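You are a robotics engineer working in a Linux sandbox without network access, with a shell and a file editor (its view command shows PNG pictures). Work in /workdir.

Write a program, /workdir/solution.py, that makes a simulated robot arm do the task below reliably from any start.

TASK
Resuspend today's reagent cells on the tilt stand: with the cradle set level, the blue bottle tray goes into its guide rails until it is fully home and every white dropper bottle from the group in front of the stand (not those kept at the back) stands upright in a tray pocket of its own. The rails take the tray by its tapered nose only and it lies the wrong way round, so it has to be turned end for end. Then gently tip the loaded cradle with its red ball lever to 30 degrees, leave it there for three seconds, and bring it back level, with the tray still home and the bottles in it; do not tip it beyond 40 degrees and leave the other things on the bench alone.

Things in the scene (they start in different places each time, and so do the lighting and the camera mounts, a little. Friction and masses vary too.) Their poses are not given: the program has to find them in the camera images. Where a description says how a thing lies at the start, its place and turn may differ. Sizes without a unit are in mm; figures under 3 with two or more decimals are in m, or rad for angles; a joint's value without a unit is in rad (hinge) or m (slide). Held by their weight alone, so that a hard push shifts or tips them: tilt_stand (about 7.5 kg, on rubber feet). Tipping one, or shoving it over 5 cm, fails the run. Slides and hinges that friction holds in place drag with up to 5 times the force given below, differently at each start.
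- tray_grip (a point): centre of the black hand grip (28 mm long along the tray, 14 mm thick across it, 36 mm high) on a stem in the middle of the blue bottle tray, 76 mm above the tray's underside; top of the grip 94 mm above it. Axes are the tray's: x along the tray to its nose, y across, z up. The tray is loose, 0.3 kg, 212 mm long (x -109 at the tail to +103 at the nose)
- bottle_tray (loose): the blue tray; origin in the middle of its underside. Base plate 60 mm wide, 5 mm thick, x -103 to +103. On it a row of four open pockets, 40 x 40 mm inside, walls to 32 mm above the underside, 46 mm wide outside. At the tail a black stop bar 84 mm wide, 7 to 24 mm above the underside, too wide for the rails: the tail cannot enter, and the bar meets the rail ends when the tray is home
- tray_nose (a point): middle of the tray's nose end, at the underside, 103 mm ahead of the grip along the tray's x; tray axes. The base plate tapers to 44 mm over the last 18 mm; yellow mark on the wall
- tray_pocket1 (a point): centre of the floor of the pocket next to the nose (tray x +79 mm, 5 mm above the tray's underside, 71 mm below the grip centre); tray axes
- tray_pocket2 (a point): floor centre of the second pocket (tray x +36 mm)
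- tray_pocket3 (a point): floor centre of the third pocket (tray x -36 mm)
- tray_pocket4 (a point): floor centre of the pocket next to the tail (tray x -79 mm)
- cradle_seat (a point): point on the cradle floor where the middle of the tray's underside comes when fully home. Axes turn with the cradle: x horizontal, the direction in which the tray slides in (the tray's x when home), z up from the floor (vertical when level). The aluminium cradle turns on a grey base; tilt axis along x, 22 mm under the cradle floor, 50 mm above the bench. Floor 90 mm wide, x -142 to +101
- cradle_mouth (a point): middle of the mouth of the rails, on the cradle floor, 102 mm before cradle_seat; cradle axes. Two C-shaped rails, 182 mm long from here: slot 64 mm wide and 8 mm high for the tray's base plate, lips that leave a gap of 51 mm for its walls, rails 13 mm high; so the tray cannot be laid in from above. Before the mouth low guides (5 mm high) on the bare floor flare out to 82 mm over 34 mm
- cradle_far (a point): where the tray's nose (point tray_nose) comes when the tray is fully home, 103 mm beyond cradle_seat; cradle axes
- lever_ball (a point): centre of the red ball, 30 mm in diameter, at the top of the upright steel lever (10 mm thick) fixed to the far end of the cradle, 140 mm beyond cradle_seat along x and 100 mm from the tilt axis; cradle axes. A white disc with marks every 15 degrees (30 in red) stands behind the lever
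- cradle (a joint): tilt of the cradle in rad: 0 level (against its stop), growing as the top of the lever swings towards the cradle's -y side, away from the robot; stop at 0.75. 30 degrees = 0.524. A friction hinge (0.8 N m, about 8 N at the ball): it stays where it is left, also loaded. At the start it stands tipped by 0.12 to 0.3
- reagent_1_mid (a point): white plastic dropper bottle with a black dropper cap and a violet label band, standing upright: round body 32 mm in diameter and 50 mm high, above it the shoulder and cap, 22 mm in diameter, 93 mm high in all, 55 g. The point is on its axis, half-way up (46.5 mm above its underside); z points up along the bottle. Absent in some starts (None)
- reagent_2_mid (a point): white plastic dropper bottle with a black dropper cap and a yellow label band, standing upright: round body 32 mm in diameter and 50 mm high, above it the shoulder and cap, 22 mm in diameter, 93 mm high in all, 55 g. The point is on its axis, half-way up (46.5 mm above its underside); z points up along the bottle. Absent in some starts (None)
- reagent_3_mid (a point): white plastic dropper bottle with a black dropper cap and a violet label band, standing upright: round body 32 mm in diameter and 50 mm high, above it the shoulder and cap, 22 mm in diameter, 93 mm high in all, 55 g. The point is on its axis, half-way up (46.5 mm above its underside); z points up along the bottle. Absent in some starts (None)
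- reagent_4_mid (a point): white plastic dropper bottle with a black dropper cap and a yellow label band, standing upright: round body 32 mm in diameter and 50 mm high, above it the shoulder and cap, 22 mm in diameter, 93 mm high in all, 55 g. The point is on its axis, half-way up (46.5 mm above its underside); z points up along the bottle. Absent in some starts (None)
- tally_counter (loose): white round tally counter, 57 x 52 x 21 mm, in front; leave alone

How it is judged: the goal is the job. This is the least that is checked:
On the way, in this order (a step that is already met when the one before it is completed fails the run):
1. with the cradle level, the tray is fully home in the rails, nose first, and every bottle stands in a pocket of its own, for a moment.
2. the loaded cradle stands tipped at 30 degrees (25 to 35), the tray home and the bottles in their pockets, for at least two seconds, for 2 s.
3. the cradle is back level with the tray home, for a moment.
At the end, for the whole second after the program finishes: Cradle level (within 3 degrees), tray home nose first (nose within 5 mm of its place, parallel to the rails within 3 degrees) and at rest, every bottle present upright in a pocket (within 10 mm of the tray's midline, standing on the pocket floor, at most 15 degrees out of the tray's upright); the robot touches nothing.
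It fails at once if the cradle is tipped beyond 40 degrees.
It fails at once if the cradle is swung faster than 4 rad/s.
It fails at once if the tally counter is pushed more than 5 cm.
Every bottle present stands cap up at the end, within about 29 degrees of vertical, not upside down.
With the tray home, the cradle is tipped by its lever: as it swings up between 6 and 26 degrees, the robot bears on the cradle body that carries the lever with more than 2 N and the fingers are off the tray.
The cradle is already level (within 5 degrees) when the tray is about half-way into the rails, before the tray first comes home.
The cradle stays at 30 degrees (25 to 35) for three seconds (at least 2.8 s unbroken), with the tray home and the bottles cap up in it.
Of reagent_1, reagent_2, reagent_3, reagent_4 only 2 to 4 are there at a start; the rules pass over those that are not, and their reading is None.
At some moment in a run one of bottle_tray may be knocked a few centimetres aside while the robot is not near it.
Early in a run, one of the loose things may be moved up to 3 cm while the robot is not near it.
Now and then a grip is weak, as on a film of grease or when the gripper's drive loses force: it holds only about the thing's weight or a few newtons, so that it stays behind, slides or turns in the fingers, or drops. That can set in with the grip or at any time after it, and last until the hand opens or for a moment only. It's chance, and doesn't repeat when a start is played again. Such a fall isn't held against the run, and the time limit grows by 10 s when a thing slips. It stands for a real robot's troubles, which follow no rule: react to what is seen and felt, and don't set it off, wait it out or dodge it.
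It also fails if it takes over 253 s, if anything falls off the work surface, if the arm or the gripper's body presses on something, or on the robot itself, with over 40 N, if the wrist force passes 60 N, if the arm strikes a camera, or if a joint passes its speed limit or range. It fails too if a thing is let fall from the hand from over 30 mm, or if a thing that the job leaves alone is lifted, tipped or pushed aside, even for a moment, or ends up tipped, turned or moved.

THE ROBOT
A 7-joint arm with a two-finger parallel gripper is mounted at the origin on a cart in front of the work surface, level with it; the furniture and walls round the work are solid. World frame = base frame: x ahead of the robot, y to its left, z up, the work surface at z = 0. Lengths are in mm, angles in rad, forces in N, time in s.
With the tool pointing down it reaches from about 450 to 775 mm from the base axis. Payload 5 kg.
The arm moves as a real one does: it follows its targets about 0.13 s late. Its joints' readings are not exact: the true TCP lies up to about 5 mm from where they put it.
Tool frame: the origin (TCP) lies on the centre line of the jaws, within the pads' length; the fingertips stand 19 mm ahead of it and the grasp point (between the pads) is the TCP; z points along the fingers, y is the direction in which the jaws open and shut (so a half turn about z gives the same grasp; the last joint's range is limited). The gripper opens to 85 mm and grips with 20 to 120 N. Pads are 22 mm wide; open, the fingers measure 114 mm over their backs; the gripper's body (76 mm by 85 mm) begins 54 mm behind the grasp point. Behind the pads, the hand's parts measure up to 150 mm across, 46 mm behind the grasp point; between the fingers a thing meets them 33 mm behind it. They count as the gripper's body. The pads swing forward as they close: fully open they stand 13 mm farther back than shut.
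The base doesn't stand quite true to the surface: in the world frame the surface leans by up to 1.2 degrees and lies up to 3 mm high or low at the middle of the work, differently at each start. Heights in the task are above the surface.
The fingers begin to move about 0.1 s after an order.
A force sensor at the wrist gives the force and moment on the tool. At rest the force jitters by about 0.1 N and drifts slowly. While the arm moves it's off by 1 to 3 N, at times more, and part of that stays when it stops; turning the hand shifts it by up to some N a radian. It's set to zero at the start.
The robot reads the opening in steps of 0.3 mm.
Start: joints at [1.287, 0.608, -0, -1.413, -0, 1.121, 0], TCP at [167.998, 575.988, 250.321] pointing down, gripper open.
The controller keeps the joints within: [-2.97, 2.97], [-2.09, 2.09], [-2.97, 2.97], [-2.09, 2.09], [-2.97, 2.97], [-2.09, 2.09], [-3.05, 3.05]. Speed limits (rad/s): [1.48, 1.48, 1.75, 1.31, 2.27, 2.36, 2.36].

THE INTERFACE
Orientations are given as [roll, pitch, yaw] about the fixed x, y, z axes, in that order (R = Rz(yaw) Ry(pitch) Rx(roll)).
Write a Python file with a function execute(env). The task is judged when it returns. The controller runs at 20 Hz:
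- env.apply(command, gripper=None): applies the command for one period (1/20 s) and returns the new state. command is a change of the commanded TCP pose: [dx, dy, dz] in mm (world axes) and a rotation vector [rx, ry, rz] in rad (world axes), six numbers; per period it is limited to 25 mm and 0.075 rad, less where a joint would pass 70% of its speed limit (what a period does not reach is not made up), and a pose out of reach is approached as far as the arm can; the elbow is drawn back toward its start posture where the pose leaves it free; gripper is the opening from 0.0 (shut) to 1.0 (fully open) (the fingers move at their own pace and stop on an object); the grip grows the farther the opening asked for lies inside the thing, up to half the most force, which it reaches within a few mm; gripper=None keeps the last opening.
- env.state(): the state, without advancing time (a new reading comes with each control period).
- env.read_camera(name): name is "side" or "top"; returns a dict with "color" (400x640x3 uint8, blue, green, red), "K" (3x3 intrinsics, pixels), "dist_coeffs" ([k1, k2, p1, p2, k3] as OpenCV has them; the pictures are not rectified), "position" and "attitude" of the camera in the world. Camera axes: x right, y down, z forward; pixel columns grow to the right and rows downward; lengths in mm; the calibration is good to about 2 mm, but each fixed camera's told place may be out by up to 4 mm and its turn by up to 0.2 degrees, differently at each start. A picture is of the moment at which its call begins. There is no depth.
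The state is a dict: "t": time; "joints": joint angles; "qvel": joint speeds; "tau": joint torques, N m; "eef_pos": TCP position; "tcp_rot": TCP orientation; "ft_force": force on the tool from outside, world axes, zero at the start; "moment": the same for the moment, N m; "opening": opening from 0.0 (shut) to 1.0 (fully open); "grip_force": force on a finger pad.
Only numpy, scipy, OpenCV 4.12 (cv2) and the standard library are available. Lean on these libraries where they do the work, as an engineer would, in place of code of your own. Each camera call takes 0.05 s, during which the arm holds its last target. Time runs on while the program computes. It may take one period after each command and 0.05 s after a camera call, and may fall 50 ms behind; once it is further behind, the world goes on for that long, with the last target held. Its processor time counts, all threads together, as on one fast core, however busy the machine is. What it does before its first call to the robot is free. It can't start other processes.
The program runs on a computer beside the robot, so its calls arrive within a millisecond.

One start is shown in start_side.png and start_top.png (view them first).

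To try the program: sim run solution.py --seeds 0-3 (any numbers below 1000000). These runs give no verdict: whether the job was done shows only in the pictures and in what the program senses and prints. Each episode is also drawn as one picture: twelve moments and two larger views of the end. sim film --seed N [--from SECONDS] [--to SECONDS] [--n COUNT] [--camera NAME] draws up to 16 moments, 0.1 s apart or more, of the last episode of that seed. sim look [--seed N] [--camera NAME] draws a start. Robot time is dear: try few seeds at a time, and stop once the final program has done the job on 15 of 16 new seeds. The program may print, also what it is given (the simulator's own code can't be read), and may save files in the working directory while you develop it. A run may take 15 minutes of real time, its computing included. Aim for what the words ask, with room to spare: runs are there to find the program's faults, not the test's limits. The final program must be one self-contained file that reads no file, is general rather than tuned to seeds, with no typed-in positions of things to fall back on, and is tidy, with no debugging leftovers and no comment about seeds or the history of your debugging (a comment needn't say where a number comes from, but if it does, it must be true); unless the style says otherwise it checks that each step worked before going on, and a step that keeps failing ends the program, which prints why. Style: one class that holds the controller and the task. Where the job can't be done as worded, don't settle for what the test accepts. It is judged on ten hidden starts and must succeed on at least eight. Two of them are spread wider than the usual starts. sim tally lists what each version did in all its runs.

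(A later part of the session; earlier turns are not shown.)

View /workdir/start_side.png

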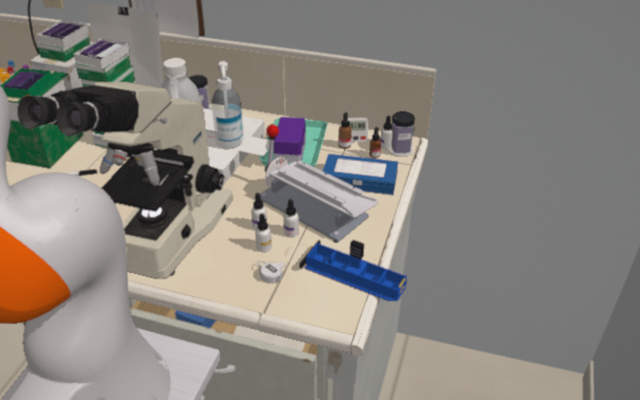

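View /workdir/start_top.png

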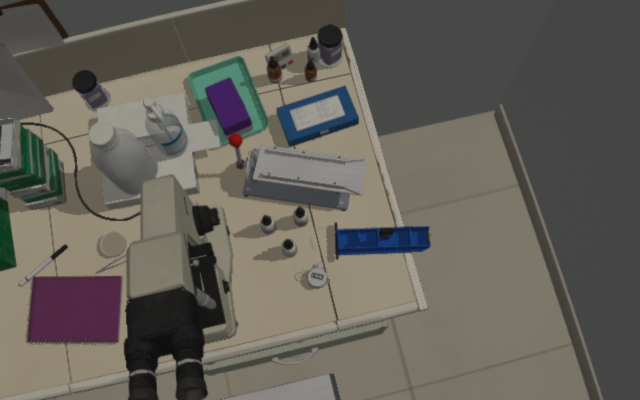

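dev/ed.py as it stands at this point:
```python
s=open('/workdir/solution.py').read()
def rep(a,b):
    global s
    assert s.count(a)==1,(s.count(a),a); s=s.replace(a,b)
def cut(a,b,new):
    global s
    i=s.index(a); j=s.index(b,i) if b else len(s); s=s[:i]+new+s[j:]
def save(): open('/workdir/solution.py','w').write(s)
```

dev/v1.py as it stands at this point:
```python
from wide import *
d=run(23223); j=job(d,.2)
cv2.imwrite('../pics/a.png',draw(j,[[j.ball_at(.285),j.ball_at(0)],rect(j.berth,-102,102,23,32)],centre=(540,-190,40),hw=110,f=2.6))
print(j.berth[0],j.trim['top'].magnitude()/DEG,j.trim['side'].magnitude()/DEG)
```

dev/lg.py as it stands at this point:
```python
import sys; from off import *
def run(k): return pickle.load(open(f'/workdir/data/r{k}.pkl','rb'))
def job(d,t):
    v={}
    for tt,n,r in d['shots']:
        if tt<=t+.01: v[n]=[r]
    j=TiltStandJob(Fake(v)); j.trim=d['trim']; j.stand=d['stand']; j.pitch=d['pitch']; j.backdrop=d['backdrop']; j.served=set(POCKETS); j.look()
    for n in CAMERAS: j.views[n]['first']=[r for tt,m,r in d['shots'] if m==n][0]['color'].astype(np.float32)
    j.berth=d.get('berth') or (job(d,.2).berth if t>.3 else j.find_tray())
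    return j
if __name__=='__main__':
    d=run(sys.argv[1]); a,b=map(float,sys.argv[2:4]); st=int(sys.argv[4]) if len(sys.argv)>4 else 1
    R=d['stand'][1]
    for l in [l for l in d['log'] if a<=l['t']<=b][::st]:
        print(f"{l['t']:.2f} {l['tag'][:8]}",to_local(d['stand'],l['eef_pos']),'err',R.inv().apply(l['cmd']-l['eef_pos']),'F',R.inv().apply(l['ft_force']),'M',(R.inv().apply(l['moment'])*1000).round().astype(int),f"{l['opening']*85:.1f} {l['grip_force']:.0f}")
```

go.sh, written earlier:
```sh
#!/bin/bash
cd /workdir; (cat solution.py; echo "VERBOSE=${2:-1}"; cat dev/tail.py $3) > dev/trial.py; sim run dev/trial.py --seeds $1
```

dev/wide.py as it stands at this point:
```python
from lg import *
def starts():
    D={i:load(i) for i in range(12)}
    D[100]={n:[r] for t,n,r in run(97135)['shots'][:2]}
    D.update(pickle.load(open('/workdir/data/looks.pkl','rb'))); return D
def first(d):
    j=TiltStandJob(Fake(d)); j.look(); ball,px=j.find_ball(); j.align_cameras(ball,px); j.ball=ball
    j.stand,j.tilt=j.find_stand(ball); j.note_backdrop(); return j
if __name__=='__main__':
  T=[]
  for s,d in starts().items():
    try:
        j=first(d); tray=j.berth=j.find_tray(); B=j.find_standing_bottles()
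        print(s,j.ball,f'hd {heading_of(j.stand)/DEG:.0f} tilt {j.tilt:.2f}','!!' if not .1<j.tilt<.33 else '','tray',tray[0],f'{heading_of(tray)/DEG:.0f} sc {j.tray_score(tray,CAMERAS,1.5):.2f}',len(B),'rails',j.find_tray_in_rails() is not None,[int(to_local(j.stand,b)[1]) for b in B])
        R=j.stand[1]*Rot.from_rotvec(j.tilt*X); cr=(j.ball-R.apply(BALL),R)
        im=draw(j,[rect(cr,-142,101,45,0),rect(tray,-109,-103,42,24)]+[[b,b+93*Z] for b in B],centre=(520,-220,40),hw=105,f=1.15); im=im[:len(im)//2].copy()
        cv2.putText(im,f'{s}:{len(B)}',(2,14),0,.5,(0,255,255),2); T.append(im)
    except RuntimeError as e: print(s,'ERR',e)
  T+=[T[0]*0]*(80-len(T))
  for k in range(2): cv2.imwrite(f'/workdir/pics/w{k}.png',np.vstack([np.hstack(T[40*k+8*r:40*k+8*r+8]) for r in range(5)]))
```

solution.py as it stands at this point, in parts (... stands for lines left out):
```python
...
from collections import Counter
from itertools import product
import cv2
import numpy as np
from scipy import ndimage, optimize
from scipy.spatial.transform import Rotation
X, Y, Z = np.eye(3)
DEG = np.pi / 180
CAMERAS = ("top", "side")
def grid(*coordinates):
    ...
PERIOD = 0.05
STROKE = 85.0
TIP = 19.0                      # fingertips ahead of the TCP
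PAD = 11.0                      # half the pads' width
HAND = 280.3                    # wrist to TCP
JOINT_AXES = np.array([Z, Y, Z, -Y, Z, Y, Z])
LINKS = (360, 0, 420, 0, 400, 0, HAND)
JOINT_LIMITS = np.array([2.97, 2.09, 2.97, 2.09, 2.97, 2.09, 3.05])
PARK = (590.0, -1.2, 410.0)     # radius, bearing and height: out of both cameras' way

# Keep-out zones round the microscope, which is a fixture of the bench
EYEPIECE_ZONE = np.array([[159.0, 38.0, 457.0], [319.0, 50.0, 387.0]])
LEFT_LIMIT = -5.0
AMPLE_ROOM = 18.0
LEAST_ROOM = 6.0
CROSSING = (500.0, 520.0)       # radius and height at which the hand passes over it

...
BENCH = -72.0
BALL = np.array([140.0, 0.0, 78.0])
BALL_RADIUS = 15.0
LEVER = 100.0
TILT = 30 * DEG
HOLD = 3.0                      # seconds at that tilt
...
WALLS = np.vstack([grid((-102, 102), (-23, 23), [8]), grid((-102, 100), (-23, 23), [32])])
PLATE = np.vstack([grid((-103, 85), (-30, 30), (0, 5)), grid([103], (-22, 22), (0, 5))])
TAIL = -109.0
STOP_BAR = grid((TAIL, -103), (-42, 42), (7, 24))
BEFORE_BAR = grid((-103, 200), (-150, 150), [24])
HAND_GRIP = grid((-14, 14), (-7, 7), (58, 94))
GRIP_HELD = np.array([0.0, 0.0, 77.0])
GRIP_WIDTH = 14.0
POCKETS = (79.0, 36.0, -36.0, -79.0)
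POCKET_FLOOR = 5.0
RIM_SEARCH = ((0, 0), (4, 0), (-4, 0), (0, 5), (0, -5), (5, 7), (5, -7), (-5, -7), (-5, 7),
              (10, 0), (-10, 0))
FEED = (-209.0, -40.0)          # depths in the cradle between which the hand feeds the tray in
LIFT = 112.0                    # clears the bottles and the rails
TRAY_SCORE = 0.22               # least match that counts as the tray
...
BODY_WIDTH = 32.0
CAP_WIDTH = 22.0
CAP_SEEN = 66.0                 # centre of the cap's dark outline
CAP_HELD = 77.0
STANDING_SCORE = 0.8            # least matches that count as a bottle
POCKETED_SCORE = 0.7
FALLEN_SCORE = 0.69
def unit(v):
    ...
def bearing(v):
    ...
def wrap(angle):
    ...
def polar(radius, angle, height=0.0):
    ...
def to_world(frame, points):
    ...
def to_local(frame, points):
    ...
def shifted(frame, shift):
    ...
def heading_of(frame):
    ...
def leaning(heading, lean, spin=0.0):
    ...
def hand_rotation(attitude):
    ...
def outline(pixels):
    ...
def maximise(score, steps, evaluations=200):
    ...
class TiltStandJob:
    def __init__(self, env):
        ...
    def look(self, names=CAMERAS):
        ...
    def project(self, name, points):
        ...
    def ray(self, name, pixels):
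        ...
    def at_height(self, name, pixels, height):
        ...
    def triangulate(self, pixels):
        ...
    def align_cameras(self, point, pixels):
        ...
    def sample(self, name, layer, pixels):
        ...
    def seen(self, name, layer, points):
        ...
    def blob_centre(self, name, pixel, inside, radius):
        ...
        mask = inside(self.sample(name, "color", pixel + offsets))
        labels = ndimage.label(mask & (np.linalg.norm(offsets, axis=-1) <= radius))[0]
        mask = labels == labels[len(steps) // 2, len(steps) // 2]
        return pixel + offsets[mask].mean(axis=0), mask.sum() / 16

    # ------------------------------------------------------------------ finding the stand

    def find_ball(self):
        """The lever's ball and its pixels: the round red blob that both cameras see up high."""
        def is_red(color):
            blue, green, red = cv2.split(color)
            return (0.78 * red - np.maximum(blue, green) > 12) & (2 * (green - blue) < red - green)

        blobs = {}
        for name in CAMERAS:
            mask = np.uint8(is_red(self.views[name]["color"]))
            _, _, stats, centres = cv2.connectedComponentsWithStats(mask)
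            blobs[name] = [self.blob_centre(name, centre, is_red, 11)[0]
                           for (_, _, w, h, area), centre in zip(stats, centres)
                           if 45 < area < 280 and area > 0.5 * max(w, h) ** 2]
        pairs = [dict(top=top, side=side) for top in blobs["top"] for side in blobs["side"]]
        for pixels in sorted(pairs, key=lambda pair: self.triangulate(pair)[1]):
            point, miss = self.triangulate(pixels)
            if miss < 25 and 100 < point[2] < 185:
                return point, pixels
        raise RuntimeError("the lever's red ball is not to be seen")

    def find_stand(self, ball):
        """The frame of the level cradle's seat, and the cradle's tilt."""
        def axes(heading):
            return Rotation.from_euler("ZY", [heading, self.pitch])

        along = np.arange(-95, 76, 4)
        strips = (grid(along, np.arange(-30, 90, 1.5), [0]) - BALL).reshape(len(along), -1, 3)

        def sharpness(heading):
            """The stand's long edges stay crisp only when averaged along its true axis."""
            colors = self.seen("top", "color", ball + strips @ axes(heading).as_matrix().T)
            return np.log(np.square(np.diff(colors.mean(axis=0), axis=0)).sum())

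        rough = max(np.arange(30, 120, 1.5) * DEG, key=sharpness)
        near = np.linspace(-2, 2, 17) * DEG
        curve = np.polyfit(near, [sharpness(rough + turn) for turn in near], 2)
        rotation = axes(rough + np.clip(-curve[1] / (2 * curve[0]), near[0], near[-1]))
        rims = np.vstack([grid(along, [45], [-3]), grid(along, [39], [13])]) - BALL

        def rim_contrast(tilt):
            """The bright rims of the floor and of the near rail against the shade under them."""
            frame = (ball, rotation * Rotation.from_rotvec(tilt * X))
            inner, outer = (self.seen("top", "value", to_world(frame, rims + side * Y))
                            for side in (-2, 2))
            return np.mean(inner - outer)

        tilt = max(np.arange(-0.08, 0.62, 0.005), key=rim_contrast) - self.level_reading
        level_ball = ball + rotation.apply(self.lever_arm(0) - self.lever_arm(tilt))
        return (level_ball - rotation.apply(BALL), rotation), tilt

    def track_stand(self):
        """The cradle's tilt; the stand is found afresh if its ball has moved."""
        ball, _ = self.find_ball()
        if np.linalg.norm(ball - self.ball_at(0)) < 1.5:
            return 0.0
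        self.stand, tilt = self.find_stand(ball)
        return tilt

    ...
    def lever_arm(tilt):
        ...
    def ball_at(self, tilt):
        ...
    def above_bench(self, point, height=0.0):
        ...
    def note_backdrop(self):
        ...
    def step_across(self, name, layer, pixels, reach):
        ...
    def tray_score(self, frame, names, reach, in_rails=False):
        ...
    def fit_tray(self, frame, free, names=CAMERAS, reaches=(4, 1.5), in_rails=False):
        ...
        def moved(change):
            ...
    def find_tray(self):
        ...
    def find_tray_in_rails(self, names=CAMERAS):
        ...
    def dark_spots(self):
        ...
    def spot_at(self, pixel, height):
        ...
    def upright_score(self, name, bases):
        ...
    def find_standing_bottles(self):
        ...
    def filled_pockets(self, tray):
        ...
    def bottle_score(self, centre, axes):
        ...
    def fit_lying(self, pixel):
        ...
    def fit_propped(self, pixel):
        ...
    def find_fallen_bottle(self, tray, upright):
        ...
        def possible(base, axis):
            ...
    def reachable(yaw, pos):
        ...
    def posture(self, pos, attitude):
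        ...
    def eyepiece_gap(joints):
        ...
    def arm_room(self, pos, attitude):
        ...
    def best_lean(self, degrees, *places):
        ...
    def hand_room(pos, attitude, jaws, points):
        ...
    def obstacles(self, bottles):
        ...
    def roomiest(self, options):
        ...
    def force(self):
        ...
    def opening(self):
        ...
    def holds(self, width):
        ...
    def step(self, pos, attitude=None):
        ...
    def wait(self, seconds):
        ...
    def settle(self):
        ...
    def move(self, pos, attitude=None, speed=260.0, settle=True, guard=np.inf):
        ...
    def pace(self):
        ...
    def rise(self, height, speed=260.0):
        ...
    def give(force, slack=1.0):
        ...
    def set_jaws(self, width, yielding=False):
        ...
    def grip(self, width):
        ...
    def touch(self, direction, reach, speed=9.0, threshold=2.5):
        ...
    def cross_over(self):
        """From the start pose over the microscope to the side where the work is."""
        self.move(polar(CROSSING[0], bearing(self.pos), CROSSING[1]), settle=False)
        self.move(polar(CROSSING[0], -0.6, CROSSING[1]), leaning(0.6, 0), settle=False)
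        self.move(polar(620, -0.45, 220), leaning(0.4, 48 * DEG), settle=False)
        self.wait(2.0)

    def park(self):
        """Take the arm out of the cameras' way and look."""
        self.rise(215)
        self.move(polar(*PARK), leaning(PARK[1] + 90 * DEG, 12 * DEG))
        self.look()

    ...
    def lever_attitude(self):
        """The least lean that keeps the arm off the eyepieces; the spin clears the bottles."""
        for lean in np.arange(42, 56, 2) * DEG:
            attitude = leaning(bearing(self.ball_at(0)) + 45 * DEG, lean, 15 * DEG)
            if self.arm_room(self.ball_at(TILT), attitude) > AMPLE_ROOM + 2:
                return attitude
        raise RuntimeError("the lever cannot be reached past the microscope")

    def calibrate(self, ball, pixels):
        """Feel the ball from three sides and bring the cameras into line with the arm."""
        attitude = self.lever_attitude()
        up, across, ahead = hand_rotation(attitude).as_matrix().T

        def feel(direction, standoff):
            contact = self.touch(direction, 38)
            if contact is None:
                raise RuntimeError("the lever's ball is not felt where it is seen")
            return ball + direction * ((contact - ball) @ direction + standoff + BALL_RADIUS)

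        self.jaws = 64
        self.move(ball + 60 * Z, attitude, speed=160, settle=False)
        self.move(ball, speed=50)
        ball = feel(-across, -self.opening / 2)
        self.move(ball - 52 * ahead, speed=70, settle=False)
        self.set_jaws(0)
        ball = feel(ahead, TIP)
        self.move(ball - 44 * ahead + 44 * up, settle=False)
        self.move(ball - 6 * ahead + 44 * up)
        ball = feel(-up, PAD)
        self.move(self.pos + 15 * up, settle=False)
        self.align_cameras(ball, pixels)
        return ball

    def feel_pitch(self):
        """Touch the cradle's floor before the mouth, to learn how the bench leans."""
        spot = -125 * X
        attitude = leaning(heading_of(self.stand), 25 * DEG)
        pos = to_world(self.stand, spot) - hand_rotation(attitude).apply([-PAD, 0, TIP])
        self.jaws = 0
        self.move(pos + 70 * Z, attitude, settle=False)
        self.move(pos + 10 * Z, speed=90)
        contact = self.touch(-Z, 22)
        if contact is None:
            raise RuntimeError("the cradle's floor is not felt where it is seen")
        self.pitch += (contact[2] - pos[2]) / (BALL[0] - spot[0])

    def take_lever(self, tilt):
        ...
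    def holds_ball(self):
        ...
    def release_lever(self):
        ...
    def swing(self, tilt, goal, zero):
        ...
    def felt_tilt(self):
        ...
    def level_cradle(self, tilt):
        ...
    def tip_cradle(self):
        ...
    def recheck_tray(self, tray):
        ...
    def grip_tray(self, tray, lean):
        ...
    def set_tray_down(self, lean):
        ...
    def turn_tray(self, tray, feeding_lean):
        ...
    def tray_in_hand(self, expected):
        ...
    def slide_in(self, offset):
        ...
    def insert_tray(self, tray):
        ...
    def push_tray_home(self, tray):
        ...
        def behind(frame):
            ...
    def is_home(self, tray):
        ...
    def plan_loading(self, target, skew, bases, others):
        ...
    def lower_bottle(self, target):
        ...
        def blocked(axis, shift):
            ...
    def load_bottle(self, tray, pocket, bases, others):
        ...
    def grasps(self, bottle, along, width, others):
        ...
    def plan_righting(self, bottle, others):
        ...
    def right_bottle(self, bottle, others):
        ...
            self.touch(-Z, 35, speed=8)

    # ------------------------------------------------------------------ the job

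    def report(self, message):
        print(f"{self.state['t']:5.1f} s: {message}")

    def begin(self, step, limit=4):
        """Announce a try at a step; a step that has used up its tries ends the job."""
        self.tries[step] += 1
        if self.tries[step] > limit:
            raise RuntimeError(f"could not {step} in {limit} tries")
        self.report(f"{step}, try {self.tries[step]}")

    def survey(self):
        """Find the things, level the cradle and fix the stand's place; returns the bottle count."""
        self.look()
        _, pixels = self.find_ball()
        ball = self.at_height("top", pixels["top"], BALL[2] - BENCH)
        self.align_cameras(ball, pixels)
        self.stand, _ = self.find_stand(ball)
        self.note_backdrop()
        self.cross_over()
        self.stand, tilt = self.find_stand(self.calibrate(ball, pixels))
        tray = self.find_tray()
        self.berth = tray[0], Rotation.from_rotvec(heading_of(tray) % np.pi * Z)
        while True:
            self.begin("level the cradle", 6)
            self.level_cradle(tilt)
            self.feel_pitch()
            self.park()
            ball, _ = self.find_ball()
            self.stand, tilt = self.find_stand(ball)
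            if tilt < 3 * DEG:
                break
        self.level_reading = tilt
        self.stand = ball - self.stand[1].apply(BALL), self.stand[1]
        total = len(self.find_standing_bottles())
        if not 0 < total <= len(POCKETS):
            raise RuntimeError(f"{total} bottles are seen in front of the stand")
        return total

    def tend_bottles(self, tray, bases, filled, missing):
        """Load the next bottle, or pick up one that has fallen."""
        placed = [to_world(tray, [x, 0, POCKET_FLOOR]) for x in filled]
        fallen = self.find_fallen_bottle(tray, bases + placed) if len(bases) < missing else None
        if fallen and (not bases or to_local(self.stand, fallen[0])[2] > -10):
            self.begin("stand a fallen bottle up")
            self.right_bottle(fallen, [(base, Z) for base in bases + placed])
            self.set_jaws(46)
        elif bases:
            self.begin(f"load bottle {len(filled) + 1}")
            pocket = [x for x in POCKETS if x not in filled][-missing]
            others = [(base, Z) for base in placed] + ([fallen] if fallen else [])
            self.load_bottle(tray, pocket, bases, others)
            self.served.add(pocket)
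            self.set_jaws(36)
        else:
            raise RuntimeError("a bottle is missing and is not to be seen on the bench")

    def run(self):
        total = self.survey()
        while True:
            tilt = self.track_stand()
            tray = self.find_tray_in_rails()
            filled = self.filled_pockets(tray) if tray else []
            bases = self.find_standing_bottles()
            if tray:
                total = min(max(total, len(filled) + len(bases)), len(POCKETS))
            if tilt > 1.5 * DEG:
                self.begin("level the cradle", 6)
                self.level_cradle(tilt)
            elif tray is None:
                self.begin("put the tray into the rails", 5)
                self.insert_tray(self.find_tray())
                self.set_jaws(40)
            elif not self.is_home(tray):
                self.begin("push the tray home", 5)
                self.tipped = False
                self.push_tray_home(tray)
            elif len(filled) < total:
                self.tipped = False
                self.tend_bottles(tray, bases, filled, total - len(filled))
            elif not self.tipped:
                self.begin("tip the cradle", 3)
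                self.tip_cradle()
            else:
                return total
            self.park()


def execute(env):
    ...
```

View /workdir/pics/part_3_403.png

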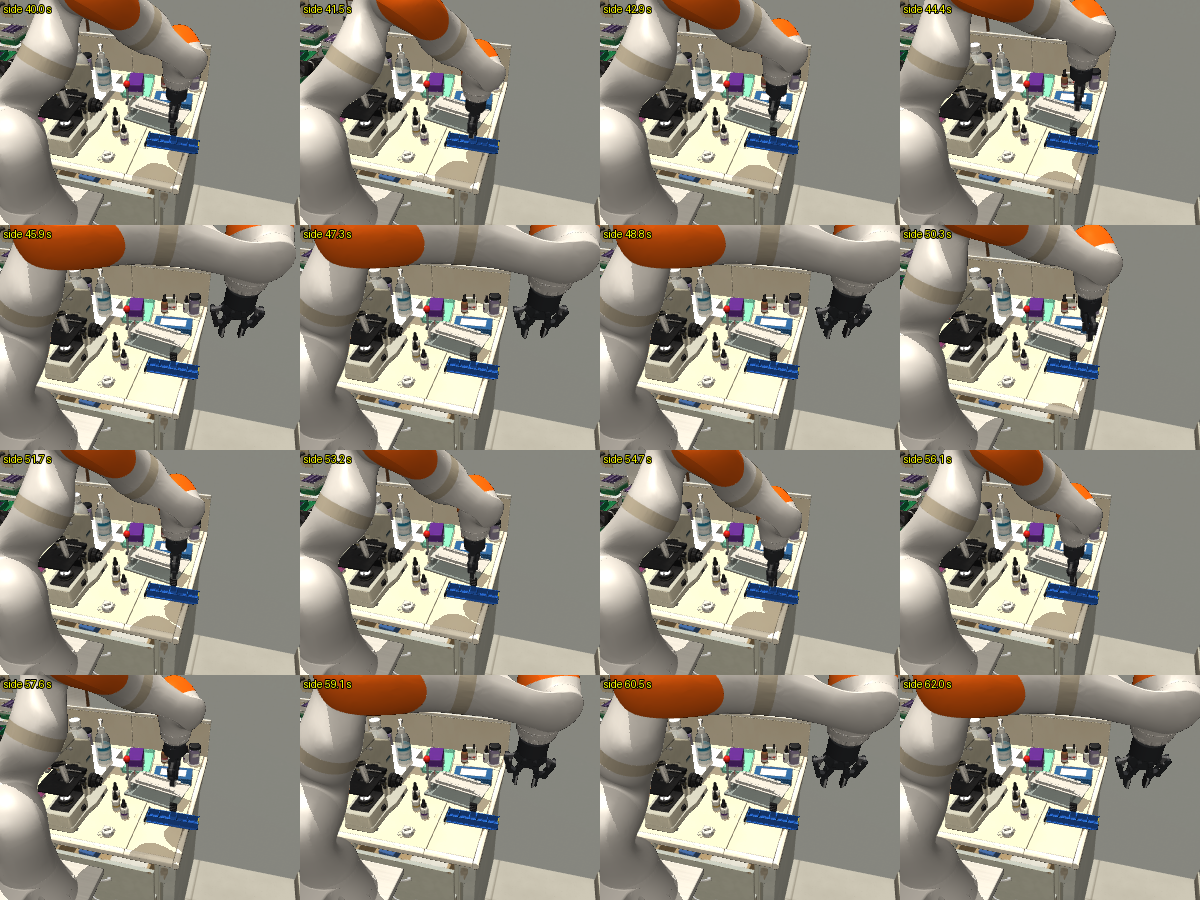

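```bash
cd /workdir/dev && cp ../solution.py sol_v17.py && python3 - <<'E'
from ed import *
cut('    def find_ball(self):','    def track_stand(','''    def red_blobs(self, name):
        """Pixels of the round red blobs of the size of the lever's ball."""
        def is_red(color):
            blue, green, red = cv2.split(color)
            return (0.78 * red - np.maximum(blue, green) > 12) & (2 * (green - blue) < red - green)

        mask = np.uint8(is_red(self.views[name]["color"]))
        _, _, stats, centres = cv2.connectedComponentsWithStats(mask)
        return [self.blob_centre(name, centre, is_red, 11)[0]
                for (_, _, w, h, area), centre in zip(stats, centres)
                if 45 < area < 280 and area > 0.5 * max(w, h) ** 2]

    def find_ball(self):
        """The lever's ball and its pixels: the red blob that both cameras see up high."""
        pairs = [dict(zip(CAMERAS, pair)) for pair in product(*map(self.red_blobs, CAMERAS))]
        for pixels in sorted(pairs, key=lambda pair: self.triangulate(pair)[1]):
            point, miss = self.triangulate(pixels)
            if miss < 25 and 100 < point[2] < 185:
                return point, pixels
        raise RuntimeError("the lever's red ball is not to be seen")

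    def ball_still_at(self, pixel):
        """Glance at the ball with the top camera, keeping the earlier, unobstructed pictures."""
        clear = dict(self.views)
        self.look(["top"])
        blobs, self.views = self.red_blobs("top"), clear
        return any(np.linalg.norm(blob - pixel) < 1 for blob in blobs)

    def find_stand(self, ball):
        """The frame of the level cradle's seat, and the cradle's tilt."""
        def axes(heading):
            return Rotation.from_euler("ZY", [heading, self.pitch])

        def rim_contrast(heading, tilts, along):
            """The bright rims of the floor and of the near rail against the shade under them."""
            rims = np.vstack([grid(along, [45], [-3]), grid(along, [39], [13])]) - BALL
            turns = (axes(heading) * Rotation.from_rotvec(np.outer(tilts, X))).inv().as_matrix()
            inner, outer = (self.seen("top", "value", ball + (rims + side * Y) @ turns)
                            for side in (-2, 2))
            return inner - outer

        along = np.arange(-95, 76, 4)
        strips = (grid(along, np.arange(15, 90, 1.5), [0]) - BALL).reshape(len(along), -1, 3)

        def sharpness(heading):
            """The stand's long edges stay crisp only when averaged along its true axis."""
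            colors = self.seen("top", "color", ball + strips @ axes(heading).as_matrix().T)
            return np.log(np.square(np.diff(colors.mean(axis=0), axis=0)).sum())

        tilts = np.arange(-0.08, 0.62, 0.005)
        rough = max(np.arange(30, 120) * DEG, key=lambda heading: np.tanh(
            rim_contrast(heading, tilts[::3], along[::3]) / 40).mean(axis=1).max())
        near = np.linspace(-2, 2, 17) * DEG
        curve = np.polyfit(near, [sharpness(rough + turn) for turn in near], 2)
        heading = rough + np.clip(-curve[1] / (2 * curve[0]), near[0], near[-1])
        tilt = tilts[rim_contrast(heading, tilts, along).mean(axis=1).argmax()] - self.level_reading
        seat = ball + axes(heading).apply(self.lever_arm(0) - self.lever_arm(tilt) - BALL)
        return (seat, axes(heading)), tilt

''')
cut('    def calibrate(self','    def feel_pitch(','''    def feel_ball(self, ball):
        """The ball's centre as touched from three sides, or None if it is not there."""
        attitude = self.lever_attitude()
        up, across, ahead = hand_rotation(attitude).as_matrix().T

        def feel(direction, standoff):
            nonlocal ball
            contact = self.touch(direction, 34)
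            if contact is not None:
                ball = ball + direction * ((contact - ball) @ direction + standoff + BALL_RADIUS)
            return contact is not None

        self.jaws = 64
        self.move(ball + 60 * Z, attitude, speed=160, settle=False)
        self.wait(0.2)
        if not (self.move(ball, speed=40, guard=8) and feel(-across, -self.opening / 2)):
            return None
        self.move(ball - 52 * ahead, speed=70, settle=False)
        self.set_jaws(0)
        if not feel(ahead, TIP):
            return None
        self.move(ball - 44 * ahead + 44 * up, settle=False)
        self.move(ball - 6 * ahead + 44 * up)
        if not feel(-up, PAD):
            return None
        self.move(self.pos + 15 * up, settle=False)
        return ball

''')
cut('''        self.move(polar(620, -0.45, 220)''','    def park(self):','''
    def swing_elbow_out(self):
        """Wait beside the stand, leaning, until the elbow has settled away from the eyepieces."""
        self.move(polar(*STANDBY), leaning(STANDBY[1] + 0.85, 48 * DEG), settle=False)
        self.wait(2.0)

''')
rep('''out of both cameras' way
''','''out of both cameras' way
STANDBY = (620.0, -0.45, 220.0)
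''')
cut('    def survey(self):','''        while True:
            self.begin("level the cradle", 6)''','''    def calibrate(self):
        """Bring the cameras into line with the arm at the lever's ball; returns its place."""
        while True:
            self.begin("feel the lever's ball", 3)
            _, pixels = self.find_ball()
            ball = self.at_height("top", pixels["top"], BALL[2] - BENCH)
            self.stand, _ = self.find_stand(ball)
            self.swing_elbow_out()
            ball = self.feel_ball(ball) if self.ball_still_at(pixels["top"]) else None
            if ball is not None:
                self.align_cameras(ball, pixels)
                return ball
            self.park()

    def survey(self):
        """Find the things, level the cradle and fix the stand's place; returns the bottle count."""
        self.look()
        self.cross_over()
        self.stand, tilt = self.find_stand(self.calibrate())
        self.note_backdrop()
        tray = self.find_tray()
        self.berth = tray[0], Rotation.from_rotvec(heading_of(tray) % np.pi * Z)
''')
rep('self.begin("put the tray into the rails", 5)','self.begin("put the tray into the rails", 7)')
rep('''self.begin(f"load bottle {len(filled) + 1}")''','''self.begin(f"load bottle {len(filled) + 1}", 5)''')
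rep('''self.begin("stand a fallen bottle up")''','''self.begin("stand a fallen bottle up", 5)''')
rep("def begin(self, step, limit=4):","def begin(self, step, limit):")
save()
E
awk 'length>100{print FNR}' ../solution.py
sed -i "s/    D\[100\]=.*/    for s,k in ((100,97135),(102,18012),(401,23223),(402,85437)): D[s]={n:[r] for t,n,r in run(k)['shots'][:2]}/; s/(80-len(T))/(160-len(T))/; s/for k in range(2)/for k in range(4)/" wide.py
cat > v1.py <<'E'
from wide import *
import sol_v17 as O
F=[]
for s,d in starts().items():
    j=first(d); t0=time.time(); j.find_stand(j.ball); dt=time.time()-t0; so,to=O.TiltStandJob.find_stand(j,j.ball)
    along=np.arange(-95,76,12); tilts=np.arange(-.08,.62,.015); H=np.arange(30,120); sc=[]
    rims = np.vstack([grid(along, [45], [-3]), grid(along, [39], [13])]) - BALL
    for h in H:
        T=(Rot.from_euler('Z',h*DEG)*Rot.from_rotvec(np.outer(tilts,X))).inv().as_matrix()
        a,b=(j.seen('top','value',j.ball+(rims+k*Y)@T) for k in (-2,2)); sc.append(np.tanh((a-b)/40).mean(1).max())
    sc=np.array(sc); h=heading_of(j.stand)/DEG
    F.append([s,h,h-heading_of(so)/DEG,j.tilt-to,sc.max(),sc[abs(H-h)>5].max()/sc.max(),H[sc.argmax()]-h,dt])
F=np.array(F); np.set_printoptions(precision=3); print(np.median(F,0),F.min(0),F.max(0),sep='\n'); print(F[np.argsort(-abs(F[:,2]))[:6]]); print(F[np.argsort(-F[:,5])[:4]])
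E
python3 v1.py; python3 wide.py > ../data/wide.txt; grep -E "ERR|!!|True" ../data/wide.txt; python3 dry.py | grep -E "ERR|h[0-5] |a[0-9],|a1[0-3],|hand [0-5] |lever [0-9] "
```

View /workdir/pics/w2.png

View /workdir/pics/w3.png

```text
[365.5    72.907  -0.037   0.      0.794   0.308  -0.089   0.077]
[  0.     65.039 -27.201  -0.23    0.433   0.207  -0.803   0.066]
[543.     78.897   0.076   0.275   0.936   0.584   0.827   0.121]
[[402.     69.588 -27.201   0.275   0.556   0.207  -0.588   0.079]
 [533.     69.925 -25.88    0.06    0.494   0.301   0.075   0.11 ]
 [519.     71.218 -24.626  -0.23    0.634   0.275  -0.218   0.068]
 [375.     72.285 -23.045   0.185   0.625   0.308  -0.285   0.069]
 [501.     68.173  -0.628  -0.035   0.615   0.381   0.827   0.07 ]
 [316.     66.818  -0.495  -0.025   0.587   0.396   0.182   0.07 ]]
[[335.     70.345  -0.029   0.      0.636   0.584  -0.345   0.082]
 [359.     78.334  -0.074  -0.005   0.433   0.546  -0.334   0.117]
 [343.     77.87   -0.012   0.      0.475   0.453   0.13    0.077]
 [ 10.     66.581  -0.021   0.      0.689   0.432   0.419   0.081]]
3 [626.2 -83.6 151. ] hd 73 tilt 0.08 !! tray [ 371.2 -335.6   -6.4] -121 sc 0.68 4 rails False [107, 167, 117, 190]
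510 [ 632.7 -120.   152.3] hd 71 tilt 0.08 !! tray [ 372.3 -314.8   -2.3] -108 sc 0.51 4 rails False [117, 166, 104, 181]
531 [669.2 -87.9 145.3] hd 76 tilt 0.33 !! tray [ 413.3 -334.5   -0.9] -96 sc 0.65 3 rails False [108, 113, 186]
518 0.07s berthgap 88 hand 162 arm 44 lever 77 feed 30 | r495 l34 h7 a27,26 | r429 l34 h15 a20,24 | r513 l34 h5 a28,26 | r459 l34 h72 a32,32
```

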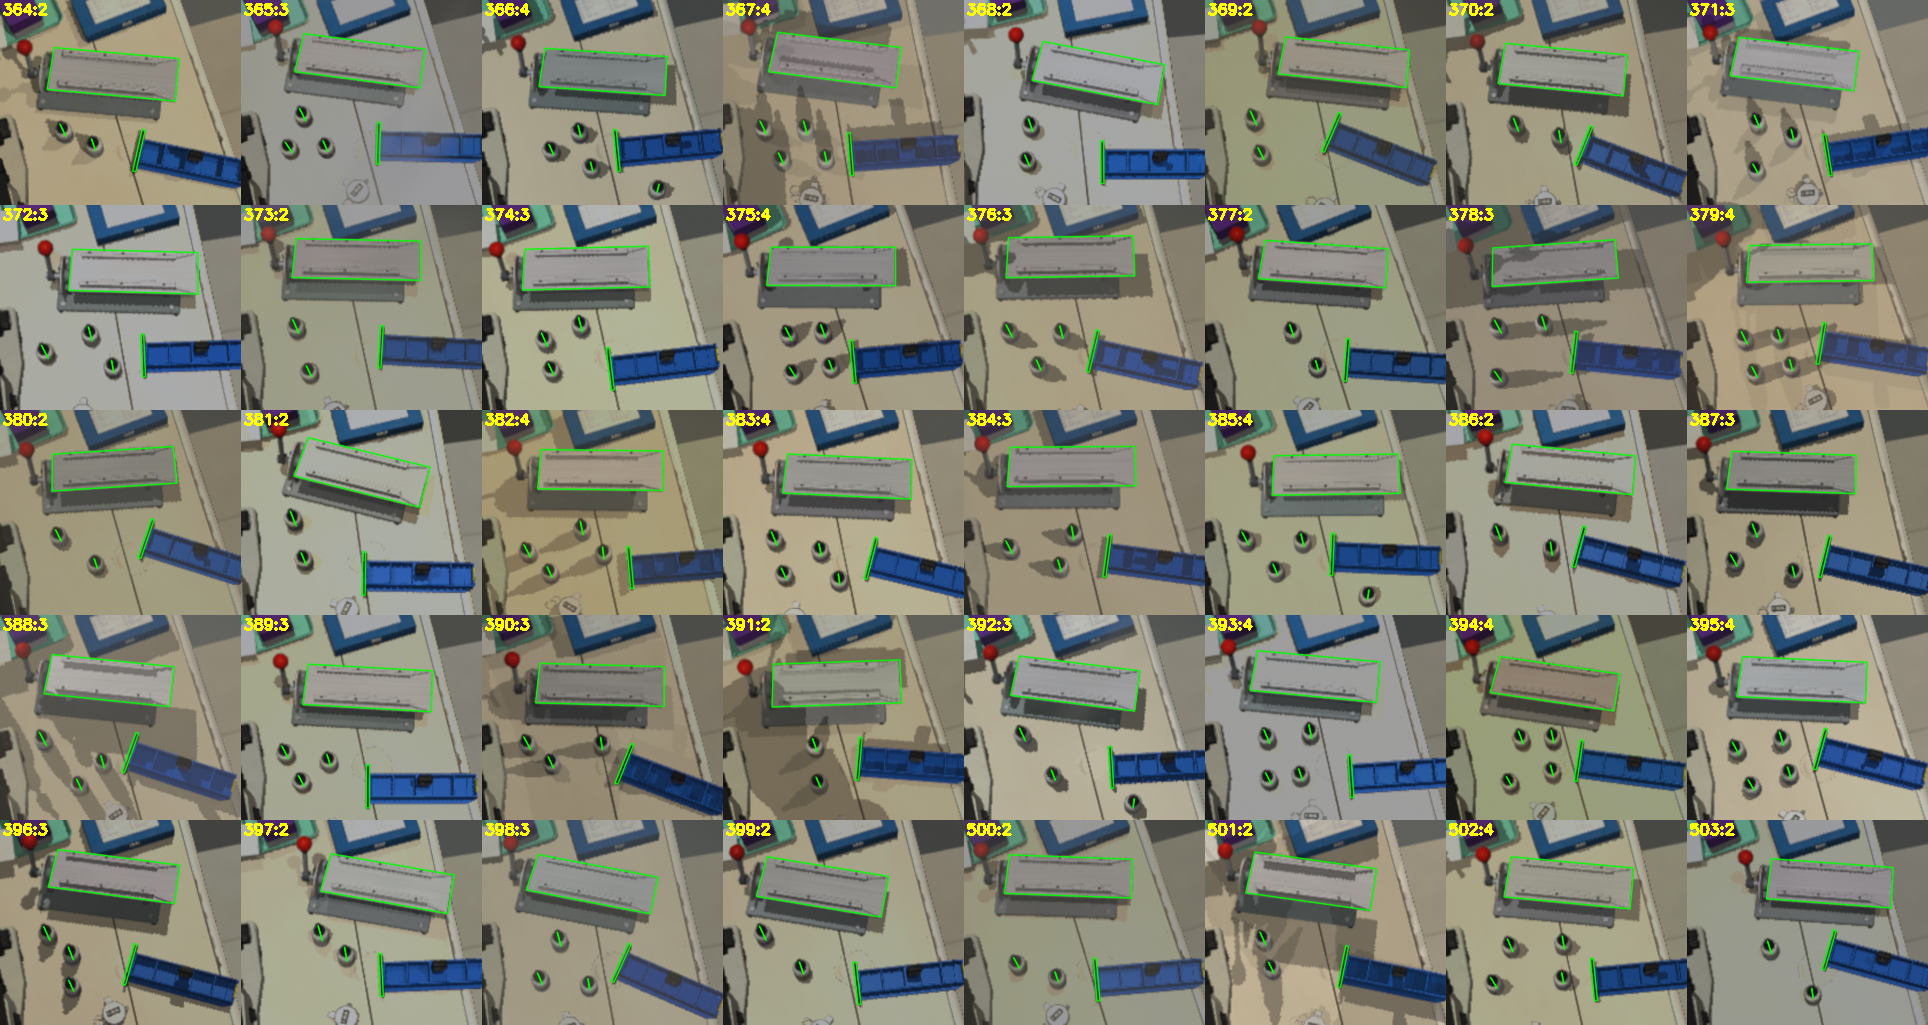

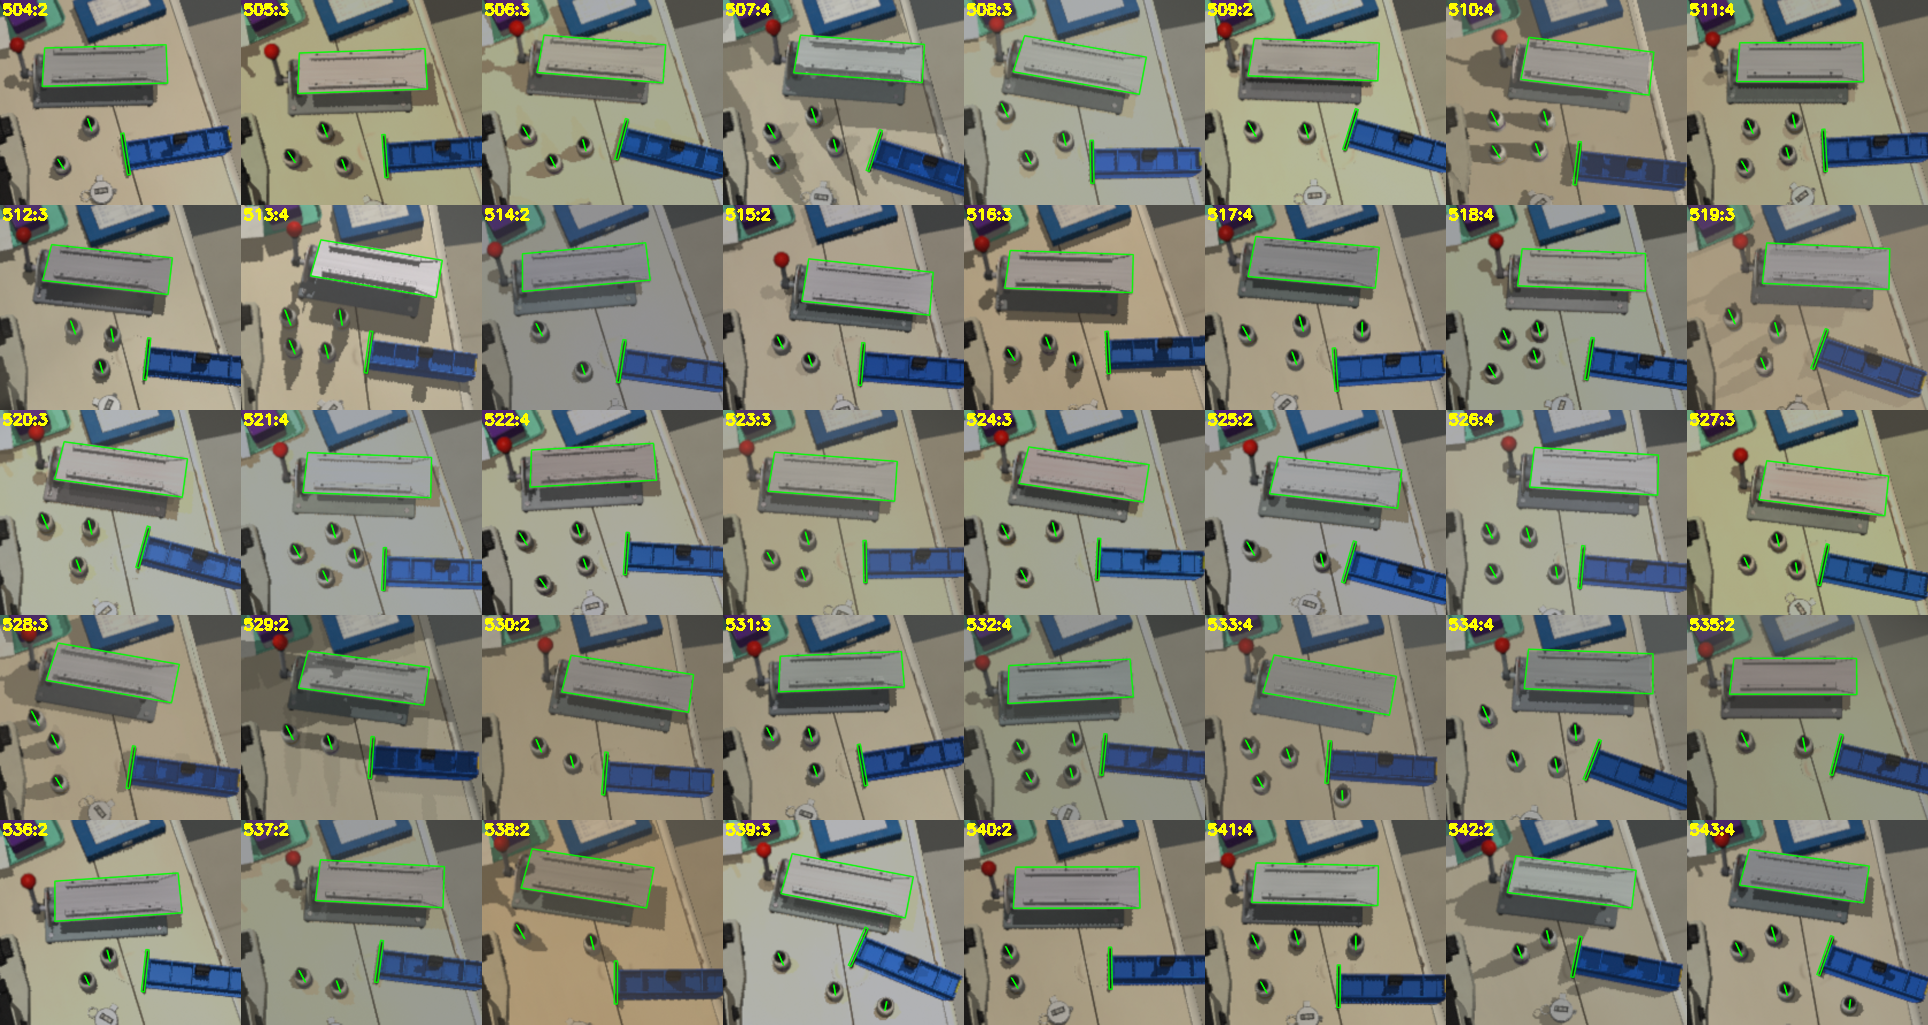

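```bash
cd /workdir/dev && python3 - <<'E'
from ed import *
rep("np.arange(15, 90, 1.5)","np.arange(-30, 90, 1.5)")
cut('    def ball_still_at(','    def find_stand(','''    def ball_has_moved(self):
        """Glance at the ball with the top camera, keeping the earlier, unobstructed pictures."""
        clear, pixel = dict(self.views), self.find_ball()[1]["top"]
        self.look(["top"])
        blobs, self.views = self.red_blobs("top"), clear
        return all(np.linalg.norm(blob - pixel) > 1 for blob in blobs)

''')
cut('    def calibrate(self):','    def survey(self):','''    def calibrate(self):
        """Bring the cameras into line with the arm at the lever's ball; returns its place."""
        self.swing_elbow_out()
        stale = self.ball_has_moved()
        while True:
            if stale:
                self.park()
                self.swing_elbow_out()
            self.begin("feel the lever's ball", 3)
            _, pixels = self.find_ball()
            seen = self.at_height("top", pixels["top"], BALL[2] - BENCH)
            self.stand, _ = self.find_stand(seen)
            felt = self.feel_ball(seen)
            if felt is not None:
                self.align_cameras(felt, pixels)
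                return felt
            stale = True

''')
rep('''            contact = self.touch(direction, 34)
            if contact is not None:
                ball =''','''            start = self.pos
            contact = self.touch(direction, 34)
            if contact is None:
                self.move(start)
            else:
                ball =''')
save()
E
python3 - <<'E'
from wide import *
F=[]
def is_red(color):
    blue, green, red = cv2.split(color)
    return (0.78 * red - np.maximum(blue, green) > 12) & (2 * (green - blue) < red - green)
for s,d in starts().items():
    j=first(d); b,px=j.find_ball(); r=[s]
    for n in CAMERAS:
        c=j.sample(n,'color',px[n]+grid(range(-4,5,2),range(-4,5,2)))
        r+=[j.blob_centre(n,px[n],is_red,11)[1],np.median(.78*c[:,2]-c[:,:2].max(1))]
    F.append(r)
F=np.array(F); print(np.median(F,0),F.max(0)); print(F[np.argsort(F[:,1])[:4]]); print(F[np.argsort(F[:,3])[:4]])
E
cat > hook_stop.py <<'E'
def HOOK(j):
    def g(*a): raise RuntimeError('enough')
    j.insert_tray=g
E
./go.sh 401 1 dev/hook_stop.py
```

```text
[365.5 143.6  79.3 128.8  85.4] [543.  167.6 106.4 148.  121. ]
[[352.  113.6  46.  136.2  92. ]
 [526.  117.6  45.8 110.3  56.4]
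 [532.  118.   43.  125.2  92.6]
 [337.  121.4  54.7 143.2  85.3]]
[[527.  135.   90.6 103.4  49.2]
 [526.  117.6  45.8 110.3  56.4]
 [399.  134.   73.8 113.1  44.6]
 [372.  138.2  92.7 113.5  63.1]]
seed 401: ran (43.98 s, 0.72 s of it while the program computed)
  peaks (forces smoothed over 0.04 s; joint_speed as a share of its limit): {'wrist_N': 23.94, 'joint_speed': 0.52}
  printed:
     14.3 s: feel the lever's ball, try 1
     27.2 s: level the cradle, try 1
     42.1 s: put the tray into the rails, try 1
    id 23223 mingap (np.float64(21.2), 24.8, 'touch') {"feel the lever's ball": 1, 'level the cradle': 1, 'put the tray into the rails': 1}
    8.2-8.2 find_ball -> ([635.1 -66.4 144.4], {})
    14.3-14.3 find_ball -> ([641.3 -39.2 143.6], {})
    14.3-14.3 find_stand -> (F([ 581.1 -169.9   76.2] [78.1  0.   0. ] loc), 0.290)
    14.3-14.3 lever_attitude -> [0.5 0.5 1. ]
    17.7-19.8 touch -> [626.2 -30.1 147.4] | Fmax 7 open 64.1 grip 0 loc[146.1 -15.3  71.3]
    21.3-23.8 touch -> [623.6 -54.6 174.5] | Fmax 11 open -0.0 grip 0 loc[121.6 -17.8  98.3]
    24.8-27.0 touch -> [647.5 -23.5 171.5] | Fmax 7 open 0.0 grip 0 loc[156.9 -34.8  95.3]
    4.5-27.2 calibrate -> [641.1 -38.3 150.2] | Fmax 11 open 0.0 grip 0
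    27.2-27.2 find_stand -> (F([ 584.2 -169.4   76.4] [78.1  0.   0. ] loc[ 1.1 -2.9  0.2]), 0.290)
    27.2-27.2 find_tray -> F([ 374.9 -304.9    1. ] [-105.4    1.     0. ] loc[-175.7  176.9  -75.4])
    27.2-27.2 lever_attitude -> [0.5 0.5 1. ]
    27.2-29.9 take_lever -> [ 0.4 -0.3  0.2] | Fmax 13 open 28.1 grip 25
    29.9-34.0 swing -> True | Fmax 24 open 28.1 grip 25
    27.2-35.2 level_cradle -> None | Fmax 24 open 39.9 grip 0
    37.5-39.4 touch -> [ 558.9 -289.8   94. ] | Fmax 10 open -0.0 grip 0 loc[-123.1   -0.    17.7]
    35.2-39.4 feel_pitch -> None | Fmax 10 open -0.0 grip 0
    42.1-42.1 find_ball -> ([612.5 -32.4 154.7], {})
    42.1-42.1 find_stand -> (F([ 585.2 -168.4   74.5] [78.9 -0.9  0. ] loc[ 1.2 -0.8 -1.9]), 0.005)
    42.1-42.1 find_standing_bottles -> ([ 478.2 -142.     3.3], [435.6 -63.6   4.8])
    42.1-42.1 find_ball -> ([612.5 -32.4 154.7], {})
    42.1-42.1 find_tray_in_rails -> None
    42.1-42.1 find_standing_bottles -> ([ 478.2 -142.     3.3], [435.6 -63.6   4.8])
    42.1-42.1 find_tray -> F([ 374.8 -305.     0.9] [-105.3    1.     0. ] loc[-175.7  180.6  -70.8])
    STOPPED enough
seed 401 drawn, picture: /workdir/pics/film_45_401.png
1 run
```

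```bash
cd /workdir/dev && python3 - <<'E'
from lg import *
d=run(23223); j=job(d,43); S0=j.stand; B=j.find_standing_bottles()
for x,y,h in [(585,-168,79),(585,-140,79),(560,-140,84),(640,-140,84),(640,-140,62),(560,-280,62),(650,-280,84),(550,-280,84),(660,-200,60)]:
    j.stand=(np.array([x,y,74.]),Rot.from_euler('Z',h*DEG)); o=[]
    for name,f in dict(lever=lambda:np.hypot(*j.lever_attitude()[:2]),feed=lambda:j.best_lean((30,26,34,22,38,18,14,10,6),*((to_world(j.stand,GRIP_HELD+x*X),h*DEG) for x in FEED)),
        push=lambda:j.best_lean((25,21,28,17,13),*((to_world(j.stand,[TAIL-28+k,0,29]),h*DEG) for k in (0,-40))),
        p1=lambda:np.hypot(*j.plan_loading(to_world(j.stand,[79,0,82]),18*DEG,B,[])[1][:2]),
        pitch=lambda:DEG*j.arm_room(to_world(j.stand,[-123,0,20]),leaning(h*DEG,25*DEG))).items():
        try: o.append(f'{name} {f()/DEG:.0f}')
        except RuntimeError as e: o.append(f'{name} FAIL')
    print(x,y,h,j.ball_at(0),*o)
E
cd ..; sim run solution.py --seeds 410-413
```

```text
585 -168 79 [611.7 -30.6 152. ] lever 42 feed 30 push 25 p1 34 pitch 29
585 -140 79 [611.7  -2.6 152. ] lever 42 feed 30 push 25 p1 36 pitch 26
560 -140 84 [574.6  -0.8 152. ] lever 42 feed 30 push 25 p1 34 pitch 26
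640 -140 84 [654.6  -0.8 152. ] lever 46 feed 34 push 25 p1 42 pitch 24
640 -140 62 [705.7 -16.4 152. ] lever 48 feed 30 push 25 p1 40 pitch 26
560 -280 62 [ 625.7 -156.4  152. ] lever 42 feed 30 push 25 p1 34 pitch 40
650 -280 84 [ 664.6 -140.8  152. ] lever 42 feed FAIL push FAIL p1 34 pitch -28
550 -280 84 [ 564.6 -140.8  152. ] lever 42 feed 22 push 25 p1 34 pitch 39
660 -200 60 [730.  -78.8 152. ] lever 46 feed 30 push 25 p1 38 pitch 30
seed 410: ran (142.11 s, 1.26 s of it while the program computed)
  peaks (forces smoothed over 0.04 s; joint_speed as a share of its limit): {'wrist_N': 23.2, 'joint_speed': 0.7}
  printed:
      8.2 s: feel the lever's ball, try 1
     20.4 s: level the cradle, try 1
     35.1 s: put the tray into the rails, try 1
     63.3 s: push the tray home, try 1
     72.8 s: load bottle 1, try 1
     87.4 s: load bottle 2, try 1
    102.5 s: load bottle 3, try 1
    117.4 s: tip the cradle, try 1
    128.6 s: hold at 30.3 degrees
    140.7 s: done: the cradle is level, with the tray home and 3 bottles in it
seed 411: ran (127.05 s, 1.0 s of it while the program computed)
  peaks (forces smoothed over 0.04 s; joint_speed as a share of its limit): {'wrist_N': 23.82, 'joint_speed': 0.7}
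  printed:
      8.2 s: feel the lever's ball, try 1
     20.4 s: level the cradle, try 1
     34.5 s: put the tray into the rails, try 1
     63.1 s: push the tray home, try 1
     72.6 s: load bottle 1, try 1
     87.6 s: load bottle 2, try 1
    102.6 s: tip the cradle, try 1
    113.6 s: hold at 30.5 degrees
    125.6 s: done: the cradle is level, with the tray home and 2 bottles in it
seed 412: ran (144.63 s, 1.33 s of it while the program computed)
  peaks (forces smoothed over 0.04 s; joint_speed as a share of its limit): {'wrist_N': 24.04, 'joint_speed': 0.7}
  printed:
      8.2 s: feel the lever's ball, try 1
     20.9 s: level the cradle, try 1
     36.0 s: put the tray into the rails, try 1
     64.5 s: push the tray home, try 1
     74.1 s: load bottle 1, try 1
     89.3 s: load bottle 2, try 1
    104.6 s: load bottle 3, try 1
    120.1 s: tip the cradle, try 1
    131.2 s: hold at 30.3 degrees
    143.2 s: done: the cradle is level, with the tray home and 3 bottles in it
seed 413: ran (156.73 s, 1.53 s of it while the program computed)
  peaks (forces smoothed over 0.04 s; joint_speed as a share of its limit): {'wrist_N': 31.18, 'joint_speed': 0.7}
  printed:
      8.2 s: feel the lever's ball, try 1
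     21.1 s: level the cradle, try 1
     35.2 s: put the tray into the rails, try 1
     63.0 s: push the tray home, try 1
     72.3 s: load bottle 1, try 1
     89.1 s: load bottle 2, try 1
    103.4 s: load bottle 3, try 1
    117.5 s: load bottle 4, try 1
    131.7 s: tip the cradle, try 1
    143.0 s: hold at 30.3 degrees
    155.2 s: done: the cradle is level, with the tray home and 4 bottles in it
seed 410 drawn, picture: /workdir/pics/film_49_410.png
seed 411 drawn, picture: /workdir/pics/film_49_411.png
seed 412 drawn, picture: /workdir/pics/film_49_412.png
seed 413 drawn, picture: /workdir/pics/film_49_413.png
4 run
```

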